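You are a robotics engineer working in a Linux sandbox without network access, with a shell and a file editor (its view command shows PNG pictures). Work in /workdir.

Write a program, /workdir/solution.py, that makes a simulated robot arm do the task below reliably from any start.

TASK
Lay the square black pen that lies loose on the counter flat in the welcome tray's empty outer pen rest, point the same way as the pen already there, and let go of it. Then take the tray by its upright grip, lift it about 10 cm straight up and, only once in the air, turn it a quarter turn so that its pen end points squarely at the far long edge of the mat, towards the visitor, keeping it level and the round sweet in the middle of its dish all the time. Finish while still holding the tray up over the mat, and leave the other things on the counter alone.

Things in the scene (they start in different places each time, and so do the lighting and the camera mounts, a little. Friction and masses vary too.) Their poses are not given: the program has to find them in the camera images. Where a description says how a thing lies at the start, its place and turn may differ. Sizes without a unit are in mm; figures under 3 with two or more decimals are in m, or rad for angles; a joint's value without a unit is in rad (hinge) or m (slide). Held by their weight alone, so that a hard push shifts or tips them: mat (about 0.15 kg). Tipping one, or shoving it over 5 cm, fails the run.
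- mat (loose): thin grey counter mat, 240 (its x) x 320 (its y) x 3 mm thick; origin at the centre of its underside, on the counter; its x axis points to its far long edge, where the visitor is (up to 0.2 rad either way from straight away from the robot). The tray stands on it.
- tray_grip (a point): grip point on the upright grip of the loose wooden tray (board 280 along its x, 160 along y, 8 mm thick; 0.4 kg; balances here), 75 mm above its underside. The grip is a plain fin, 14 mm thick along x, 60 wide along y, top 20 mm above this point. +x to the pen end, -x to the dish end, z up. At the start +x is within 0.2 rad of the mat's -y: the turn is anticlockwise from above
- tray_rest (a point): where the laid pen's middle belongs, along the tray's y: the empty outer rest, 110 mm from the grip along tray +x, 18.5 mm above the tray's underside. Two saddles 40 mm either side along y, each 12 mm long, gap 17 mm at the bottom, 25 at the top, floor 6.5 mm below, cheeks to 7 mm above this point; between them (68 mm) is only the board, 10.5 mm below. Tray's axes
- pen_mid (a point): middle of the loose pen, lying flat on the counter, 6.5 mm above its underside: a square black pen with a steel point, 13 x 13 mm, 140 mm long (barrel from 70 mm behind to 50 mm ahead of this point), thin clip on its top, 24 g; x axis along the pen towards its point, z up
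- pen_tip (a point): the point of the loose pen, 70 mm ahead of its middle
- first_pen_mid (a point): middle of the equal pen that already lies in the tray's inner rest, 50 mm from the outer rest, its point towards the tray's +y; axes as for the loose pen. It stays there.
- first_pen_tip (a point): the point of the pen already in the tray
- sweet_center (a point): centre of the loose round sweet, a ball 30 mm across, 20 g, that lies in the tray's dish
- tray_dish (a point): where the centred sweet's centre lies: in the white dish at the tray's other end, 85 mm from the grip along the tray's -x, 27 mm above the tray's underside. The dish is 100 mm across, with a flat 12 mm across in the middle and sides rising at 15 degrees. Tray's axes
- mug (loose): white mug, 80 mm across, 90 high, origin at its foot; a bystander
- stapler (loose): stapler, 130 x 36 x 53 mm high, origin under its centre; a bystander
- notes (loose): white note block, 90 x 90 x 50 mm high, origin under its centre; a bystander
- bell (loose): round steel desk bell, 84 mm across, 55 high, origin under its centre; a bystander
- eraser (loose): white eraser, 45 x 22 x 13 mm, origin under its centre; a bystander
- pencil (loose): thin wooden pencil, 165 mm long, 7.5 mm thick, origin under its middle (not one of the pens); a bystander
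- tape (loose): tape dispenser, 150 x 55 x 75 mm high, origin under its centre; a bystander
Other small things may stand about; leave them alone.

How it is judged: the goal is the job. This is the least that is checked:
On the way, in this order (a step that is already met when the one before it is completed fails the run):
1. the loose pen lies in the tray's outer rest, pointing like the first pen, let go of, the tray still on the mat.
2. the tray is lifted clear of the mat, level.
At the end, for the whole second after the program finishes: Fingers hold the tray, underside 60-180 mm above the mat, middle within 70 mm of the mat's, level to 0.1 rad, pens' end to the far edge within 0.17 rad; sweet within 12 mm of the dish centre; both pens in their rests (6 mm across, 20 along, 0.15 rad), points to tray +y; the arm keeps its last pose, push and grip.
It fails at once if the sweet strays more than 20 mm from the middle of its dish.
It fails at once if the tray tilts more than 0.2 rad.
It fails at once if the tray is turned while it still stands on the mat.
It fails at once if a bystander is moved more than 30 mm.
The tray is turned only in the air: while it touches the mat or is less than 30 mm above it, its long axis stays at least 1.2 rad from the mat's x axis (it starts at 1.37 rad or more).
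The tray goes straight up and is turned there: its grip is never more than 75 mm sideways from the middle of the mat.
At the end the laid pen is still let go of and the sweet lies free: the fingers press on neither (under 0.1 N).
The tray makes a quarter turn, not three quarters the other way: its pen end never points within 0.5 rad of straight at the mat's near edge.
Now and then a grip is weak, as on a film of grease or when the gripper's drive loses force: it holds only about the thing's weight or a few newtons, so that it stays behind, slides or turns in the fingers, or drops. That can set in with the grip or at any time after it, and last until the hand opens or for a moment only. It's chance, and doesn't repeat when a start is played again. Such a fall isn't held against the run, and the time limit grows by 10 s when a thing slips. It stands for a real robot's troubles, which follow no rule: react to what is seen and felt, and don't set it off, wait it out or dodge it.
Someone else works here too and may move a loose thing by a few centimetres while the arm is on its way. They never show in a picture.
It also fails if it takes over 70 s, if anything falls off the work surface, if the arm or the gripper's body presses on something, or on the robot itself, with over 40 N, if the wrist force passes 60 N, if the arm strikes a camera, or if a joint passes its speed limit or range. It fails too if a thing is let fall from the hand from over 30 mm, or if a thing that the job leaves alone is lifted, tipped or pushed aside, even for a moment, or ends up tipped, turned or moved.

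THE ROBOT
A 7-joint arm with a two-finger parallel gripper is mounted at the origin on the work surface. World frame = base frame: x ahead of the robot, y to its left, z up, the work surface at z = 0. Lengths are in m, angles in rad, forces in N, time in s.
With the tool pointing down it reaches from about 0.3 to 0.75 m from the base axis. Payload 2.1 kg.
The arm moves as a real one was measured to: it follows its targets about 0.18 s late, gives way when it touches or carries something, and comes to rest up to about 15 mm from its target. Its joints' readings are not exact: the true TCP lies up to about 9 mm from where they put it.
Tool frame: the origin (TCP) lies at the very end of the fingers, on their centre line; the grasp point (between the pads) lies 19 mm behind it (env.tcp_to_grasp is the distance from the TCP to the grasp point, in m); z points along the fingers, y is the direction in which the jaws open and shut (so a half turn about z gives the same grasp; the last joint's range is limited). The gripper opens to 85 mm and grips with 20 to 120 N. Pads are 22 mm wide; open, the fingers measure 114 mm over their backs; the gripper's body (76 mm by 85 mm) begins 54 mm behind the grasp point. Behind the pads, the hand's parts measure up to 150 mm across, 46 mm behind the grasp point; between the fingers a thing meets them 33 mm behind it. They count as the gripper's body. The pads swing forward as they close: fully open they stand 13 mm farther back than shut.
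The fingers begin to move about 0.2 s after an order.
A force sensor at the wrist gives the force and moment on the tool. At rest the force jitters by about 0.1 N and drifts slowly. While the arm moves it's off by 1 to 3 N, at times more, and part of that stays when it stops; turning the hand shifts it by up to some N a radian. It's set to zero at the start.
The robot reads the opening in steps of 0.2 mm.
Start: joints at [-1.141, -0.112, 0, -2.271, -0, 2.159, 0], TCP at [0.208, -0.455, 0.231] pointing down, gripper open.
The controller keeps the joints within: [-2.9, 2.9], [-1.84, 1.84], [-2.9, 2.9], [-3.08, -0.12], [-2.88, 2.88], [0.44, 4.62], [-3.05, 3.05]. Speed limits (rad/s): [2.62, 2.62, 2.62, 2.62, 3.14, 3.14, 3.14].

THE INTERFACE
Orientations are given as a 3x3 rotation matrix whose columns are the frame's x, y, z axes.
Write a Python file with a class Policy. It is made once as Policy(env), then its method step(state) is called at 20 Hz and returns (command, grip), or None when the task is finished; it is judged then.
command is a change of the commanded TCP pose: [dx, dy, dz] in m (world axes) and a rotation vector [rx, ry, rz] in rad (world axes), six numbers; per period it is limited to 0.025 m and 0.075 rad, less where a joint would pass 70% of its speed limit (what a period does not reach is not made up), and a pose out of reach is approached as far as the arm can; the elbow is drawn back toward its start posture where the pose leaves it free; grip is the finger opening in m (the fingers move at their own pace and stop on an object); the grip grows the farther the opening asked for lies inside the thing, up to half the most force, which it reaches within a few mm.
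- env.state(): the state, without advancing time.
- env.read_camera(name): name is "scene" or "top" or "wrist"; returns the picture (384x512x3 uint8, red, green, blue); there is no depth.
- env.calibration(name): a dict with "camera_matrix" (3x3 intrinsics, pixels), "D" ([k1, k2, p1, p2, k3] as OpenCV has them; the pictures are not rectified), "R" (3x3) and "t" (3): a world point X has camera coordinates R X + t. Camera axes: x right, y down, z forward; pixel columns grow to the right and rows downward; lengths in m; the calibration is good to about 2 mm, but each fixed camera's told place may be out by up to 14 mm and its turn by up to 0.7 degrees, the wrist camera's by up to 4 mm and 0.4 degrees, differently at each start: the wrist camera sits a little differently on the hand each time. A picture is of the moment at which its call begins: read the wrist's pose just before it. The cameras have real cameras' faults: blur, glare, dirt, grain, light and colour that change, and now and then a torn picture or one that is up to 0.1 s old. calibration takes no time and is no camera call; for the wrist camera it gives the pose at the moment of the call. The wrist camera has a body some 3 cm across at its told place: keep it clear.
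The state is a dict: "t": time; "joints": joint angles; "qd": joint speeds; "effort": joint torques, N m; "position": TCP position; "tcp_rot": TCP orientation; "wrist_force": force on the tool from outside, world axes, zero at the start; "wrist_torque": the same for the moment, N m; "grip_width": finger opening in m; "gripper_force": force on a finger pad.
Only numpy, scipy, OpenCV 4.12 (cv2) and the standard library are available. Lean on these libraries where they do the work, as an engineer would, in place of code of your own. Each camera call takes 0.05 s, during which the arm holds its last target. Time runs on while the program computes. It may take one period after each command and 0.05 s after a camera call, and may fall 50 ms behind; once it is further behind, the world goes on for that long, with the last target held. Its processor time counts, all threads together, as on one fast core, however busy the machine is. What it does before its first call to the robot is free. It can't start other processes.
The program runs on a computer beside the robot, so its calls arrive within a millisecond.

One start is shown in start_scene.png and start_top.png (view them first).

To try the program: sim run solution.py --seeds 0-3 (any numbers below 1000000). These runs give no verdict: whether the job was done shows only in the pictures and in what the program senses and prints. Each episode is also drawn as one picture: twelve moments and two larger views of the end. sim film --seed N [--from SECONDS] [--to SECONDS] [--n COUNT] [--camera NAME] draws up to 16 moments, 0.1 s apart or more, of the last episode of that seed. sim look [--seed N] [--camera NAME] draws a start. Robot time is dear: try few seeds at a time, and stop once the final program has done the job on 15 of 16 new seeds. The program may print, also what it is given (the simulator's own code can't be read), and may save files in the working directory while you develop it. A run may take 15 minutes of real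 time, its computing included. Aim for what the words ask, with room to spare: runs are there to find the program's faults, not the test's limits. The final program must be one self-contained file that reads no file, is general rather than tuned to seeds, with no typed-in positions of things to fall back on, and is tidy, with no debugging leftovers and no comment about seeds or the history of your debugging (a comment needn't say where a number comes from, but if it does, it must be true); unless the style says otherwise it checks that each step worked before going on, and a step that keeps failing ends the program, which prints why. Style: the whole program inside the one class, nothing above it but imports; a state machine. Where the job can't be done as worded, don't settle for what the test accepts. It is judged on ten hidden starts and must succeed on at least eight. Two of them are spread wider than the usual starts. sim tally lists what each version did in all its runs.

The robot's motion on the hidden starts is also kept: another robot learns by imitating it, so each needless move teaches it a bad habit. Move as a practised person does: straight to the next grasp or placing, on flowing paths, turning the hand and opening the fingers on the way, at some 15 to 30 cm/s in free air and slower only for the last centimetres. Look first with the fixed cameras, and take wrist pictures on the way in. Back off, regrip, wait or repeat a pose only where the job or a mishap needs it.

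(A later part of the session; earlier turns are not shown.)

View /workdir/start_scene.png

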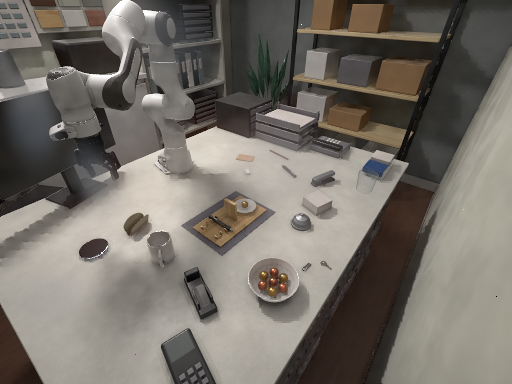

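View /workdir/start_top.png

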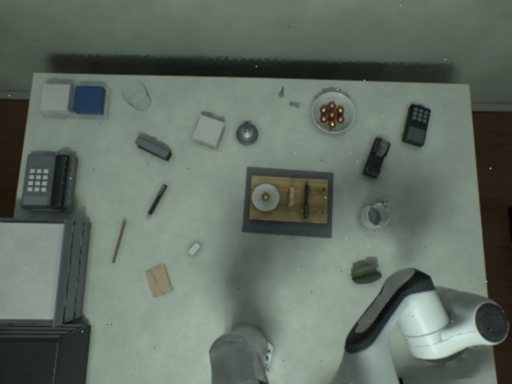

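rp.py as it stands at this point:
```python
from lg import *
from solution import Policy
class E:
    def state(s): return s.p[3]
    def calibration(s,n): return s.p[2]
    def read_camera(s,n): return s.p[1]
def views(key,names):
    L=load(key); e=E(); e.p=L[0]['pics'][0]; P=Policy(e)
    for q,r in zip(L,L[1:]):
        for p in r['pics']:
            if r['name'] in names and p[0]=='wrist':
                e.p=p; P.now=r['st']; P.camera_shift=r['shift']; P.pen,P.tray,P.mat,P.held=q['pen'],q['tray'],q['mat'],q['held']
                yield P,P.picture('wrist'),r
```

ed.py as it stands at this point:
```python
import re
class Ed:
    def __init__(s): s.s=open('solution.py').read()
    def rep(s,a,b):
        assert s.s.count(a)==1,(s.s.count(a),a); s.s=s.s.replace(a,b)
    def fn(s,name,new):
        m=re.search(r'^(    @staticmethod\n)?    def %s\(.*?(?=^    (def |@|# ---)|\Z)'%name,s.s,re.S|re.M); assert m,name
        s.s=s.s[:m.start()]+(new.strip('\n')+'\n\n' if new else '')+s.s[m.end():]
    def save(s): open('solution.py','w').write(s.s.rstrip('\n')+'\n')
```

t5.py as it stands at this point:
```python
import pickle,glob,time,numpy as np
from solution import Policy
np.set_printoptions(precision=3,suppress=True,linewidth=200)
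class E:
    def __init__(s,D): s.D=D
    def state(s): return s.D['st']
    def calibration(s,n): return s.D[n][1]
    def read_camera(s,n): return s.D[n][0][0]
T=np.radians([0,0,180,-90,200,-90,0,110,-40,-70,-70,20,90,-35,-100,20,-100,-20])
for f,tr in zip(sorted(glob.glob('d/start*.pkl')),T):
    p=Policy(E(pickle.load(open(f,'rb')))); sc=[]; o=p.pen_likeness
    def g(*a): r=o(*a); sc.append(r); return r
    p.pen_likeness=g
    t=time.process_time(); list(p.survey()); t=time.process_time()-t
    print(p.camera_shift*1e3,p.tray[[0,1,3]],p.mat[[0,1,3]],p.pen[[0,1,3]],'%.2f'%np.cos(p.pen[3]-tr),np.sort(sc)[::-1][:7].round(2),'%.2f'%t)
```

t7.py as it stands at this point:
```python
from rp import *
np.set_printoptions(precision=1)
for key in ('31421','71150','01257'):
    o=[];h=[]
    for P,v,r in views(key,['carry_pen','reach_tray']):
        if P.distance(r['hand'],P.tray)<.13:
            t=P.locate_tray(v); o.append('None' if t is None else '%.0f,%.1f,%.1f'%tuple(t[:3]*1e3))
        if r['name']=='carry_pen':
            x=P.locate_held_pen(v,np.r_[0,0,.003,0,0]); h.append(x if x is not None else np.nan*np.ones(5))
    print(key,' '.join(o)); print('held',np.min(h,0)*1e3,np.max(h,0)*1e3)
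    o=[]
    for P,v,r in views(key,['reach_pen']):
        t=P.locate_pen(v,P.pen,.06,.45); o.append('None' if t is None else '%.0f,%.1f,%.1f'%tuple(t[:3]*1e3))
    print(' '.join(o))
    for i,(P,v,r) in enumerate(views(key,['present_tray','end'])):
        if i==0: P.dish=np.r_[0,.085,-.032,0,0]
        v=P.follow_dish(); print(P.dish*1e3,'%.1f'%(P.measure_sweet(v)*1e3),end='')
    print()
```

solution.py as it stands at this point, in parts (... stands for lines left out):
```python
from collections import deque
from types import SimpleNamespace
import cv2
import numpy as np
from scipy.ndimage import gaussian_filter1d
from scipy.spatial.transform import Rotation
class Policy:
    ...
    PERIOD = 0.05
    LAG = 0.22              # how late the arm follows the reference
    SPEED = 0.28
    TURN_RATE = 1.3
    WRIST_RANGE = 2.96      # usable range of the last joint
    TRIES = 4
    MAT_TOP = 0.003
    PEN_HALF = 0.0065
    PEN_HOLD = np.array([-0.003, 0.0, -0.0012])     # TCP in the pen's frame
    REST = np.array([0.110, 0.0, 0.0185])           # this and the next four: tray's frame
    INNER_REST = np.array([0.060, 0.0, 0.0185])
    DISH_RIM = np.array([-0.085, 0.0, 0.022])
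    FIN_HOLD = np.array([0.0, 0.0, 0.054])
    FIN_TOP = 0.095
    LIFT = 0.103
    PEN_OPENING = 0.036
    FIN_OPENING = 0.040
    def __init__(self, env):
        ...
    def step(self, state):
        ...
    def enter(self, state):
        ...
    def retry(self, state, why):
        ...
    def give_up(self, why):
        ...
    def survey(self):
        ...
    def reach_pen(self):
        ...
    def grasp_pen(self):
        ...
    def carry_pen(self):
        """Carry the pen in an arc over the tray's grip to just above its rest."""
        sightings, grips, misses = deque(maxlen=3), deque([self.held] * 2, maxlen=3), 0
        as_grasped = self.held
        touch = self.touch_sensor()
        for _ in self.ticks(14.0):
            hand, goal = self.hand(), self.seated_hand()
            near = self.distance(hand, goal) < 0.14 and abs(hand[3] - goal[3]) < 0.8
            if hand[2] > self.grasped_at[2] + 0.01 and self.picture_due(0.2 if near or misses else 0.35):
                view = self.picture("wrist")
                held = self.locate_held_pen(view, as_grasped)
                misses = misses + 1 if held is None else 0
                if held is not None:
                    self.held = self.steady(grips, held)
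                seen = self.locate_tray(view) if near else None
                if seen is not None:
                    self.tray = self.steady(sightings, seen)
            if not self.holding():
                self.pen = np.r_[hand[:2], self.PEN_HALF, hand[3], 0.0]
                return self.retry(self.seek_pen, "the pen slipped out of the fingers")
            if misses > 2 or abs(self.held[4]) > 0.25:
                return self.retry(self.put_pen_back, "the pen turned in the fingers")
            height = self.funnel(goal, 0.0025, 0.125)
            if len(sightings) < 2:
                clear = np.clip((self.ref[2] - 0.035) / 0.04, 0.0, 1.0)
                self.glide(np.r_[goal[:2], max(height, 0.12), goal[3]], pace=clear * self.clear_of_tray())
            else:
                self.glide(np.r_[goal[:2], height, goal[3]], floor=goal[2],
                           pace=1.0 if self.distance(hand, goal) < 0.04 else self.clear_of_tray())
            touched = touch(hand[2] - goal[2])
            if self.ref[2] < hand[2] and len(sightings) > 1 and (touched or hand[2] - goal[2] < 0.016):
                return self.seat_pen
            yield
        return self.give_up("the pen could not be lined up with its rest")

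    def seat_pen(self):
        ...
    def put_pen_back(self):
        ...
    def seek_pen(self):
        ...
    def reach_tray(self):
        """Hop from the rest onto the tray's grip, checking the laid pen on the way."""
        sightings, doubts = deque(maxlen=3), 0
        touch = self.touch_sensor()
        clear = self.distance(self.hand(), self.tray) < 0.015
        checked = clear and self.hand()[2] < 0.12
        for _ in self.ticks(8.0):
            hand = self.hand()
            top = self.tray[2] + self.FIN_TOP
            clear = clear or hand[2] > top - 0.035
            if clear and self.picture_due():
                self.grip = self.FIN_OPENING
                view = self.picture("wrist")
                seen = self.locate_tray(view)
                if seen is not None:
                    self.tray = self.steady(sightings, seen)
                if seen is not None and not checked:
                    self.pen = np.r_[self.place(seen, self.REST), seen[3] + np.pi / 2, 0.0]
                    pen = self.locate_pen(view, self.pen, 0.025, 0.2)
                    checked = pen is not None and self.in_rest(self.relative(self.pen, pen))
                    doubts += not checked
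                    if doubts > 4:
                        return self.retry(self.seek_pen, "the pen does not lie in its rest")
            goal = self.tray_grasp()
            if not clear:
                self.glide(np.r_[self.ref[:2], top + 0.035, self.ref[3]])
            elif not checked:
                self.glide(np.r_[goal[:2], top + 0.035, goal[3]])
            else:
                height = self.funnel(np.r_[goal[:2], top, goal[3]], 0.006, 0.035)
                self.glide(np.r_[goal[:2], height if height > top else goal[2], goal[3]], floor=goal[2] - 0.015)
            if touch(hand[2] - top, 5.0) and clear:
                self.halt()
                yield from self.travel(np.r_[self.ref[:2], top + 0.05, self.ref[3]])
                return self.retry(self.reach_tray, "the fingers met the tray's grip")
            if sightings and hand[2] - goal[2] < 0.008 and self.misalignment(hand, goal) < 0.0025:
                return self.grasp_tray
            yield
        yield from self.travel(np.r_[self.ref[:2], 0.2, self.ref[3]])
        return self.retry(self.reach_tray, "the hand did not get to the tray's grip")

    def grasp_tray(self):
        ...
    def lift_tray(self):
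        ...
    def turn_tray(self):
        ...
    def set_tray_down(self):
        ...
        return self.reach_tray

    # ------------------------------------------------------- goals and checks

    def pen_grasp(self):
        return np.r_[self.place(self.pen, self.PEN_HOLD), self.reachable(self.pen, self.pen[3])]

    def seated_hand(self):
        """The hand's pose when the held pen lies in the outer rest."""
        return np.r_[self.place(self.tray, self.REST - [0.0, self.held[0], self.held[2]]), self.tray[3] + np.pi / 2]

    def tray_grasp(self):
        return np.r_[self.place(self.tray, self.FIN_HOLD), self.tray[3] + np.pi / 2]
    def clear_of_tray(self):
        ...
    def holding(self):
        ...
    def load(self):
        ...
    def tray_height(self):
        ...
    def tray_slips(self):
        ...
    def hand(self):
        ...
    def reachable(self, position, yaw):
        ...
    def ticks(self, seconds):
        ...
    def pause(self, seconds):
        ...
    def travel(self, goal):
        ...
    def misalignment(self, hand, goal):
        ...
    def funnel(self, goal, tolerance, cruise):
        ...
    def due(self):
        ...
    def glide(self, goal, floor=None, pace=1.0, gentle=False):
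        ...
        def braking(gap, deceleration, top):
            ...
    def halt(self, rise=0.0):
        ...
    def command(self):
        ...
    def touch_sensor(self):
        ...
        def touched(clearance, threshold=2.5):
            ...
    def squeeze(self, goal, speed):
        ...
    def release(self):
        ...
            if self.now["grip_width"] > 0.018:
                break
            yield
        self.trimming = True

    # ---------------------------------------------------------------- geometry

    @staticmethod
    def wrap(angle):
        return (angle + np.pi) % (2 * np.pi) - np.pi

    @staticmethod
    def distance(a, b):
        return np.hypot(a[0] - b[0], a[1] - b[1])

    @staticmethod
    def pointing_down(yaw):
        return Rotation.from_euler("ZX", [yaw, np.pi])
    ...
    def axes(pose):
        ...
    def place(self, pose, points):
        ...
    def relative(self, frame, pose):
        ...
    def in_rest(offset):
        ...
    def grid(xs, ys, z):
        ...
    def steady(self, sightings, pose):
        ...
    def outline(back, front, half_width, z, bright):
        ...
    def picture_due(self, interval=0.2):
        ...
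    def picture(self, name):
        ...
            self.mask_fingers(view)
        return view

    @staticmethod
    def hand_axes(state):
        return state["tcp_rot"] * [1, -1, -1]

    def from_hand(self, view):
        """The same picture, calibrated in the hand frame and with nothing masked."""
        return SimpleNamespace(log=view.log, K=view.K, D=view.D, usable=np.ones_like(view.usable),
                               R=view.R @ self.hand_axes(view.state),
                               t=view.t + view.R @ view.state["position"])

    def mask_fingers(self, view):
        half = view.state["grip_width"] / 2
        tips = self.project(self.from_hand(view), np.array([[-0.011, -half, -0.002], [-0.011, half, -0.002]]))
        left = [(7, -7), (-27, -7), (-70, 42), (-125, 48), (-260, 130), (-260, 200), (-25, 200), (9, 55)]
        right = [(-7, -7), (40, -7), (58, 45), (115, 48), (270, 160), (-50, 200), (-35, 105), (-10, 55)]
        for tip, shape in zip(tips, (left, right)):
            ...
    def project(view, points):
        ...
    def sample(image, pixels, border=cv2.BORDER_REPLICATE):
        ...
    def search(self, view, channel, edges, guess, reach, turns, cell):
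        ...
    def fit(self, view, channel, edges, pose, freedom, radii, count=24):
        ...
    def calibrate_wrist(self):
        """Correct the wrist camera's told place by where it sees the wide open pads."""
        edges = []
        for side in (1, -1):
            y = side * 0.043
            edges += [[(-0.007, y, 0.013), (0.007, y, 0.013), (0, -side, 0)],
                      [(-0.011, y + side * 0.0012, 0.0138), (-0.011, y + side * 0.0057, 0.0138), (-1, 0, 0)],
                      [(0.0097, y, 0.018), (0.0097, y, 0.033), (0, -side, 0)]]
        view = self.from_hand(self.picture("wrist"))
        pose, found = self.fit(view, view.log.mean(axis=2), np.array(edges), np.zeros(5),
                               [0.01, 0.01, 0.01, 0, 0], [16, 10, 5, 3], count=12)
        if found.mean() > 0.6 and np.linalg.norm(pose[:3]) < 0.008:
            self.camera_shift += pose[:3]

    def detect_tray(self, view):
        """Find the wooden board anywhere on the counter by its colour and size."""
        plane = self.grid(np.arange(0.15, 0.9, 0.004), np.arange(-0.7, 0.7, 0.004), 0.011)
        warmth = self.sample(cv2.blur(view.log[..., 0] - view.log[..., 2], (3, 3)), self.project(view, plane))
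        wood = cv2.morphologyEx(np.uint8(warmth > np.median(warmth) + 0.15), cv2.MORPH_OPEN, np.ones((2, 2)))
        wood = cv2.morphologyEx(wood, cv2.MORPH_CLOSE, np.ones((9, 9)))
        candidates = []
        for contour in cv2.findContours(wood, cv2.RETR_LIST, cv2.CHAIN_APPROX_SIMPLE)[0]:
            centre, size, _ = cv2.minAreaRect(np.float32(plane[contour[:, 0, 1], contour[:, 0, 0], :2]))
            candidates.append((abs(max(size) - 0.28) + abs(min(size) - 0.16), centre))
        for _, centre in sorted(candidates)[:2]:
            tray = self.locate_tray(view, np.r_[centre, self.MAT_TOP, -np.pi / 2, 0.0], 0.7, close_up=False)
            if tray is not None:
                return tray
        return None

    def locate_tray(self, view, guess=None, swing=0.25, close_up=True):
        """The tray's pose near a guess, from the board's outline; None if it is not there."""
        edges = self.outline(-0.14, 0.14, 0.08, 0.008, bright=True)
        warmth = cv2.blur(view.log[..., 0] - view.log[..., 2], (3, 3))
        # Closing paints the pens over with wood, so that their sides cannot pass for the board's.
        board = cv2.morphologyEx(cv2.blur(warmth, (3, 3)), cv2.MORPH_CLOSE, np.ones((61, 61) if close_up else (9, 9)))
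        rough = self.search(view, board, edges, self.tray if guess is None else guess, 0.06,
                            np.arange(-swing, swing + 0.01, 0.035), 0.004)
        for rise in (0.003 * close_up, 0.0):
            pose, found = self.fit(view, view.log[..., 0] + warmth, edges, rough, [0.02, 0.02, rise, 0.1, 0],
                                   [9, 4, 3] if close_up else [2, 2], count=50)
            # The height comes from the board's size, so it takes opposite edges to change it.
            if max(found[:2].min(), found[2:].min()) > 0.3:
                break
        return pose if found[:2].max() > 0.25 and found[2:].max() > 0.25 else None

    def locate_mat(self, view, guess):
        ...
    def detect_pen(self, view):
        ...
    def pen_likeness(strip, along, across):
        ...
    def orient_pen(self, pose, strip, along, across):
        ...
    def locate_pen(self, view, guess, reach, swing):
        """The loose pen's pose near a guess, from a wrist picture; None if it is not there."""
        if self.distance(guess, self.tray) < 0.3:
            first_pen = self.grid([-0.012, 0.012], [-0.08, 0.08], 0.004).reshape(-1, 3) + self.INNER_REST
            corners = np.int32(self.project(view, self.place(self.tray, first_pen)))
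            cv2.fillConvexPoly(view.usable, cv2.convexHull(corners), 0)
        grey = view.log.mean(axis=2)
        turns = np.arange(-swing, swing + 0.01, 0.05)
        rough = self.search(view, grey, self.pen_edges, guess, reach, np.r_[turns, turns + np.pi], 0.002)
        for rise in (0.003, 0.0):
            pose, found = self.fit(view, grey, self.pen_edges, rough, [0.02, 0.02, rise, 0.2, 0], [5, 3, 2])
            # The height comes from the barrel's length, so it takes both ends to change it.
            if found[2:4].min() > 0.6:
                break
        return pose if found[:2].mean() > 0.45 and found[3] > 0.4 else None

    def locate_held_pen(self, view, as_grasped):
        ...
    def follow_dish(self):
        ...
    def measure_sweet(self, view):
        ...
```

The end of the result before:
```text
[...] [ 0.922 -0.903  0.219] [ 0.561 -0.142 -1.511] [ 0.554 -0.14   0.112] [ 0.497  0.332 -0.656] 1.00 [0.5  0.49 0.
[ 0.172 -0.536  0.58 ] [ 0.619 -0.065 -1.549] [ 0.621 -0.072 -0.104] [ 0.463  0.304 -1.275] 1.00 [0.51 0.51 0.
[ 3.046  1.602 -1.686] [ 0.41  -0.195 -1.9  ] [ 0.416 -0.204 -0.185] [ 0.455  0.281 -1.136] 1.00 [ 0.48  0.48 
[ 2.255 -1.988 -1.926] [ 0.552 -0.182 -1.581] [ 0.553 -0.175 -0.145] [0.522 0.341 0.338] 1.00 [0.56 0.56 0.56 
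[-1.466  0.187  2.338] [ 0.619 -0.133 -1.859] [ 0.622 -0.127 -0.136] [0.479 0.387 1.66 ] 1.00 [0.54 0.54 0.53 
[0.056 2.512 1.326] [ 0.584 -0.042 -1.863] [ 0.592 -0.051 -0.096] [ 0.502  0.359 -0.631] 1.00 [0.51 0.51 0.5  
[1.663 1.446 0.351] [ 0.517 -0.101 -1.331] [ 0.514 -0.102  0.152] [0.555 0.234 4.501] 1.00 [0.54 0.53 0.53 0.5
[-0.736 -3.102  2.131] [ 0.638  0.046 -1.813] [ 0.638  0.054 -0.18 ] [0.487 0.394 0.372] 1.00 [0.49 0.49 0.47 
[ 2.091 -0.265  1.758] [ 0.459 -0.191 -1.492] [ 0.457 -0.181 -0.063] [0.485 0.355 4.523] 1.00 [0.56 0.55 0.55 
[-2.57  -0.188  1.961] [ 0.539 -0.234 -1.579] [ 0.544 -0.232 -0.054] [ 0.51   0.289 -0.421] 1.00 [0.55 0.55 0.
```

```bash
cd /workdir; cat > t8.py <<'E'
from rp import *
out=[]
for key,ts in (('31421',(8.1,10.35,10.55)),('71150',(8.75,)),('01257',(9.05,))):
    for P,v,r in views(key,['carry_pen','reach_tray']):
        if min(abs(r['st']['t']-t) for t in ts)<.01:
            t=P.locate_tray(v); im=r['pics'][0][1][...,::-1].copy(); im[v.usable==0]//=2
            if t is not None:
                for e in P.outline(-.14,.14,.08,.008,True): cv2.polylines(im,[np.int32(P.project(v,P.place(t,e[:2])))],False,(0,0,255))
            w=cv2.blur(v.log[...,0]-v.log[...,2],(3,3)); b=cv2.morphologyEx(cv2.blur(w,(3,3)),cv2.MORPH_CLOSE,np.ones((61,61)))
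            out.append(np.hstack([im]+[cv2.cvtColor(np.uint8(np.clip(x*300+50,0,255)),8) for x in (w,b)]))
cv2.imwrite('d/a.png',cv2.resize(np.vstack(out),None,fx=.8,fy=.8,interpolation=3))
E
python3 t8.py
```

View /workdir/d/a.png

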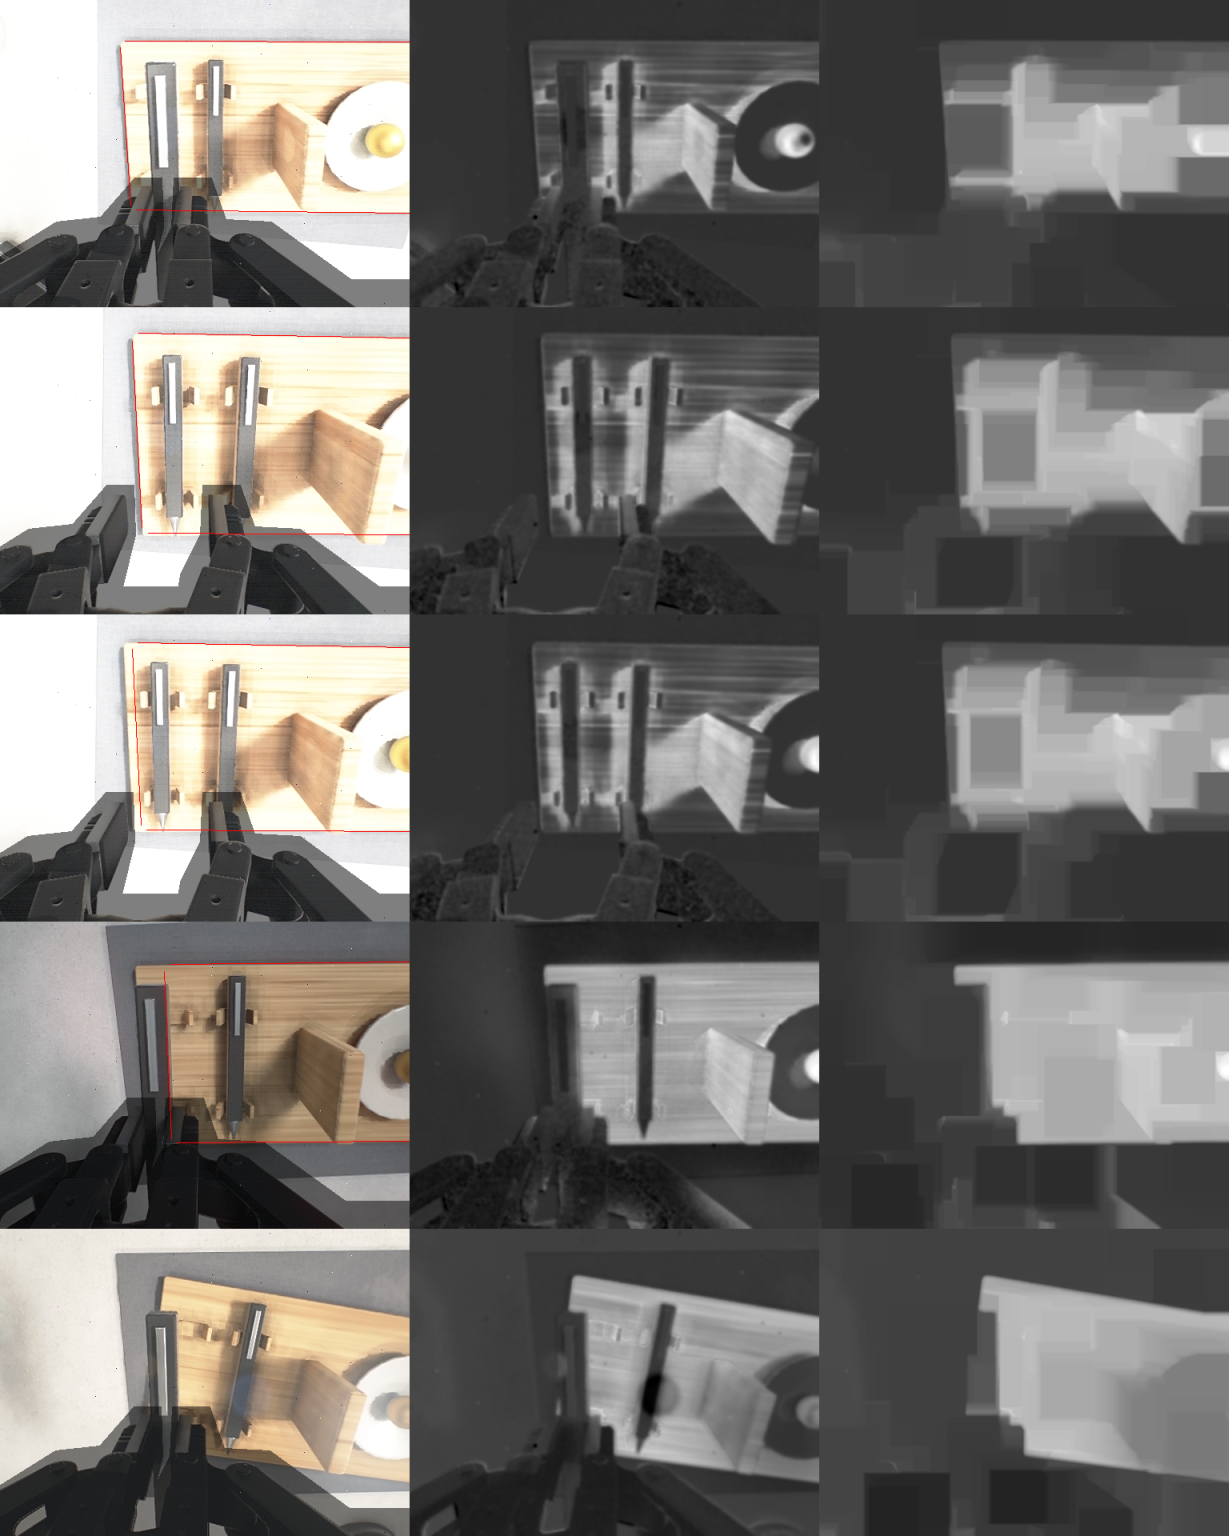

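```bash
cd /workdir; cat > e2.py <<'E'
from ed import Ed
e=Ed()
e.fn('locate_tray','''
    def locate_tray(self, view, guess, swing=0.25, close_up=True):
        """The tray's pose near a guess, from the board's outline; None if it is not there."""
        edges = self.outline(-0.14, 0.14, 0.08, 0.008, bright=True)
        warmth = self.warmth(view)
        surface = self.grid(np.arange(-0.14, 0.14, 0.005), np.arange(-0.08, 0.08, 0.005), 0.008)
        pixels = self.project(view, self.place(guess, surface))
        wood = self.sample(warmth, pixels)[self.sample(view.usable, pixels, cv2.BORDER_CONSTANT) > 0]
        wood = wood[wood > np.percentile(warmth[::4, ::4], 20) + 0.1]
        if wood.size < 50:
            return None
        # Capping evens out shadows on the wood, and closing paints over the pens.
        warmth = np.minimum(warmth, np.percentile(wood, 25))
        board = cv2.morphologyEx(cv2.blur(warmth, (3, 3)), cv2.MORPH_CLOSE, np.ones((61, 61) if close_up else (9, 9)))
        rough = self.search(view, board, edges, guess, 0.06, np.arange(-swing, swing + 0.01, 0.035), 0.004)
        for rise in (0.003 * close_up, 0.0):
            pose, found = self.fit(view, view.log[..., 0] + warmth, edges, rough, [0.02, 0.02, rise, 0.1, 0],
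                                   [9, 4, 3] if close_up else [2, 2], count=50)
            # The height comes from the board's size, so it takes opposite edges to change it.
            if max(found[:2].min(), found[2:].min()) > 0.3:
                break
        return pose if found[:2].max() > 0.3 and found[2:].max() > 0.25 else None
''')
e.s=e.s.replace("self.locate_tray(view)","self.locate_tray(view, self.tray)")
e.s=e.s.replace("cv2.blur(view.log[..., 0] - view.log[..., 2], (3, 3))","self.warmth(view)")
e.rep("self.sample(self.warmth(view),\n                             self.project","self.sample(self.warmth(view), self.project")
e.rep('''    @staticmethod
    def project(''','''    def mask_pen(self, view, pose, margin):
        """Blank out a pen that lies at a known pose."""
        reach, side = 0.07 + 3 * margin, self.PEN_HALF + margin
        corners = self.grid([-reach, reach], [-side, side], 0.004).reshape(-1, 3)
        cv2.fillConvexPoly(view.usable, cv2.convexHull(np.int32(self.project(view, self.place(pose, corners)))), 0)

    @staticmethod
    def warmth(view):
        """Red over blue: high on wood and on the sweet, whatever the brightness."""
        return cv2.blur(view.log[..., 0] - view.log[..., 2], (3, 3))

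    @staticmethod
    def project(''')
e.fn('from_hand','''
    def from_hand(self, view):
        """The same picture and mask, calibrated in the hand frame."""
        return SimpleNamespace(log=view.log, usable=view.usable, K=view.K, D=view.D,
                               R=view.R @ self.hand_axes(view.state),
                               t=view.t + view.R @ view.state["position"])
''')
e.rep('''        view = self.picture("wrist")
        usable, view = view.usable, self.from_hand(view)
        view.usable = usable
''','''        view = self.from_hand(self.picture("wrist"))
''')
e.rep('''            first_pen = self.grid([-0.012, 0.012], [-0.08, 0.08], 0.004).reshape(-1, 3) + self.INNER_REST
            corners = np.int32(self.project(view, self.place(self.tray, first_pen)))
            cv2.fillConvexPoly(view.usable, cv2.convexHull(corners), 0)
''','''            self.mask_pen(view, self.pen_in(self.tray, self.INNER_REST), 0.005)
''')
e.rep("self.pen = np.r_[self.place(seen, self.REST), seen[3] + np.pi / 2, 0.0]","self.pen = self.pen_in(seen, self.REST)")
e.rep('''    def seated_hand(self):''','''    def pen_in(self, tray, rest):
        return np.r_[self.place(tray, rest), tray[3] + np.pi / 2, 0.0]

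    def seated_hand(self):''')
e.rep("return np.r_[self.place(self.tray, self.REST - [0.0, self.held[0], self.held[2]]), self.tray[3] + np.pi / 2]","return self.pen_in(self.tray, self.REST - [0.0, self.held[0], self.held[2]])[:4]")
e.rep("                seen = self.locate_tray(view, self.tray) if near","                self.mask_pen(self.from_hand(view), self.held, 0.003)\n                seen = self.locate_tray(view, self.tray) if near")
e.save()
E
python3 e2.py; sed -i 's/locate_tray(v)/locate_tray(v,P.tray)/; s/^        if P.distance(r\[.hand.\],P.tray)<.13:/        if r["name"]=="carry_pen": x=P.locate_held_pen(v,np.r_[0,0,.003,0,0]); P.mask_pen(P.from_hand(v),P.held,.003)\n&/; s/^            x=P.locate_held_pen(v,np.r_\[0,0,.003,0,0\]); /            /' t7.py; python3 t7.py | grep -E '^[0-9]{5} '; python3 t5.py | cut -c23-70 | paste - - -; python3 mkdev.py; sim run dev.py --seeds 3-8
```

```text
31421 535,-190.4,3.0 533,-193.2,7.3 532,-194.1,5.5 531,-194.4,4.1 529,-199.7,2.2 530,-193.0,4.8 530,-192.4,4.2 530,-191.6,4.5 530,-191.0,4.5 None 530,-192.9,4.2 531,-194.1,3.5 532,-193.8,4.9 532,-193.7,5.1 532,-193.5,5.0 532,-192.9,5.4 532,-192.4,5.1 532,-192.2,5.4 532,-193.5,7.6 532,-193.6,7.6 532,-193.6,7.6
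71150 440,43.3,4.3 439,42.2,4.7 438,41.4,4.4 437,41.4,5.9 436,41.0,4.6 None None 436,42.9,4.6 436,42.6,4.6 436,42.2,4.6 436,41.8,3.4 435,42.0,3.4 435,42.4,3.6 435,42.8,3.6 436,41.7,3.6 436,41.3,3.8 437,41.2,3.6 438,41.6,4.4 438,41.8,4.6 438,41.9,4.7 438,42.2,5.0 438,42.5,4.6 438,43.2,4.8 438,42.4,5.8 438,42.4,6.0 438,42.3,6.0
01257 551,-52.6,5.0 None None 548,-55.1,5.8 547,-54.5,5.7 547,-54.1,5.7 547,-53.5,6.2 None None None 546,-50.9,6.2 546,-50.5,6.7 546,-50.6,6.7 546,-50.5,6.7 546,-49.9,6.6 546,-51.0,6.6 547,-51.9,5.5 548,-52.3,5.8 548,-52.2,5.7 548,-52.0,5.5 549,-51.9,5.6 549,-51.8,5.6 548,-51.8,5.5 548,-51.8,6.0 548,-51.1,5.6 548,-50.9,5.9
157 -1.672] [ 0.523 -0.156  0.036] [ 0.483  0.37	183 -1.68 ] [ 0.529 -0.189 -0.202] [ 0.428  0.25	046 -1.913] [ 0.552 -0.05  -0.167] [0.599 0.32  
064 -1.428] [0.423 0.066 0.179] [0.402 0.37  4.4	117 -1.846] [ 0.566 -0.116 -0.095] [0.635 0.273 	122 -1.878] [ 0.527 -0.119 -0.177] [ 0.482  0.42
129 -1.681] [ 0.523 -0.131 -0.045] [ 0.595  0.17	048 -1.301] [ 0.507 -0.057  0.105] [0.598 0.339 	143 -1.511] [ 0.554 -0.14   0.112] [ 0.497  0.33
065 -1.549] [ 0.621 -0.072 -0.104] [ 0.463  0.30	196 -1.899] [ 0.416 -0.204 -0.185] [ 0.455  0.28	182 -1.58 ] [ 0.553 -0.175 -0.145] [0.522 0.341 
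133 -1.86 ] [ 0.622 -0.127 -0.136] [0.479 0.387 	042 -1.864] [ 0.592 -0.051 -0.097] [ 0.502  0.35	101 -1.331] [ 0.514 -0.102  0.152] [0.555 0.234 
046 -1.813] [ 0.638  0.054 -0.18 ] [0.487 0.394 	191 -1.491] [ 0.457 -0.181 -0.063] [0.485 0.355 	234 -1.579] [ 0.544 -0.232 -0.054] [ 0.51   0.28
seed 3: ran (17.9 s)
  peaks (forces smoothed over 0.04 s; joint_speed as a share of its limit): {'wrist_N': 8.51, 'joint_speed': 0.37}; upsets: ['pen was moved 25 mm at 2.8 s']
  printed:
    KEY 18996
    16.5 s: done
    survey@0.0 reach_pen@0.0 grasp_pen@4.8 carry_pen@5.2 seat_pen@9.1 reach_tray@9.6 grasp_tray@11.8 lift_tray@12.5 turn_tray@13.7 end@16.5
seed 4: ran (18.9 s)
  peaks (forces smoothed over 0.04 s; joint_speed as a share of its limit): {'wrist_N': 5.29, 'joint_speed': 0.37}
  printed:
    KEY 69553
    17.6 s: done
    survey@0.0 reach_pen@0.0 grasp_pen@5.8 carry_pen@6.3 seat_pen@10.2 reach_tray@10.8 grasp_tray@12.9 lift_tray@13.7 turn_tray@14.8 end@17.6
seed 5: ran (18.5 s)
  peaks (forces smoothed over 0.04 s; joint_speed as a share of its limit): {'wrist_N': 5.83, 'joint_speed': 0.56}
  printed:
    KEY 21552
    17.1 s: done
    survey@0.0 reach_pen@0.0 grasp_pen@5.8 carry_pen@6.3 seat_pen@9.6 reach_tray@10.3 grasp_tray@12.4 lift_tray@13.2 turn_tray@14.3 end@17.1
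seed 6: ran (16.25 s)
  peaks (forces smoothed over 0.04 s; joint_speed as a share of its limit): {'wrist_N': 6.41, 'joint_speed': 0.38}
  printed:
    KEY 28973
    14.9 s: done
    survey@0.0 reach_pen@0.0 grasp_pen@4.0 carry_pen@4.5 seat_pen@7.5 reach_tray@8.1 grasp_tray@10.2 lift_tray@11.0 turn_tray@12.2 end@14.9
seed 7: ran (18.75 s)
  peaks (forces smoothed over 0.04 s; joint_speed as a share of its limit): {'wrist_N': 5.47, 'joint_speed': 0.5}
  printed:
    KEY 62726
    12.3 s: the tray slipped; trying again
    17.4 s: done
    survey@0.0 reach_pen@0.0 grasp_pen@4.5 carry_pen@5.1 seat_pen@8.4 reach_tray@8.9 grasp_tray@11.1 lift_tray@11.8 set_tray_down@12.3 reach_tray@12.7 grasp_tray@13.1 lift_tray@13.8 turn_tray@14.9 end@17.4
seed 8: ran (17.55 s)
  peaks (forces smoothed over 0.04 s; joint_speed as a share of its limit): {'wrist_N': 8.28, 'joint_speed': 0.38}; upsets: ['pen was moved 16 mm at 3.3 s']
  printed:
    KEY 25209
    16.2 s: done
    survey@0.0 reach_pen@0.0 grasp_pen@4.7 carry_pen@5.2 seat_pen@8.8 reach_tray@9.4 grasp_tray@11.6 lift_tray@12.3 turn_tray@13.4 end@16.2
seed 3 drawn, picture: /workdir/pics/film_33_3.png
seed 4 drawn, picture: /workdir/pics/film_33_4.png
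seed 5 drawn, picture: /workdir/pics/film_33_5.png
seed 6 drawn, picture: /workdir/pics/film_33_6.png
seed 7 drawn, picture: /workdir/pics/film_33_7.png
seed 8 drawn, picture: /workdir/pics/film_33_8.png
6 run
```

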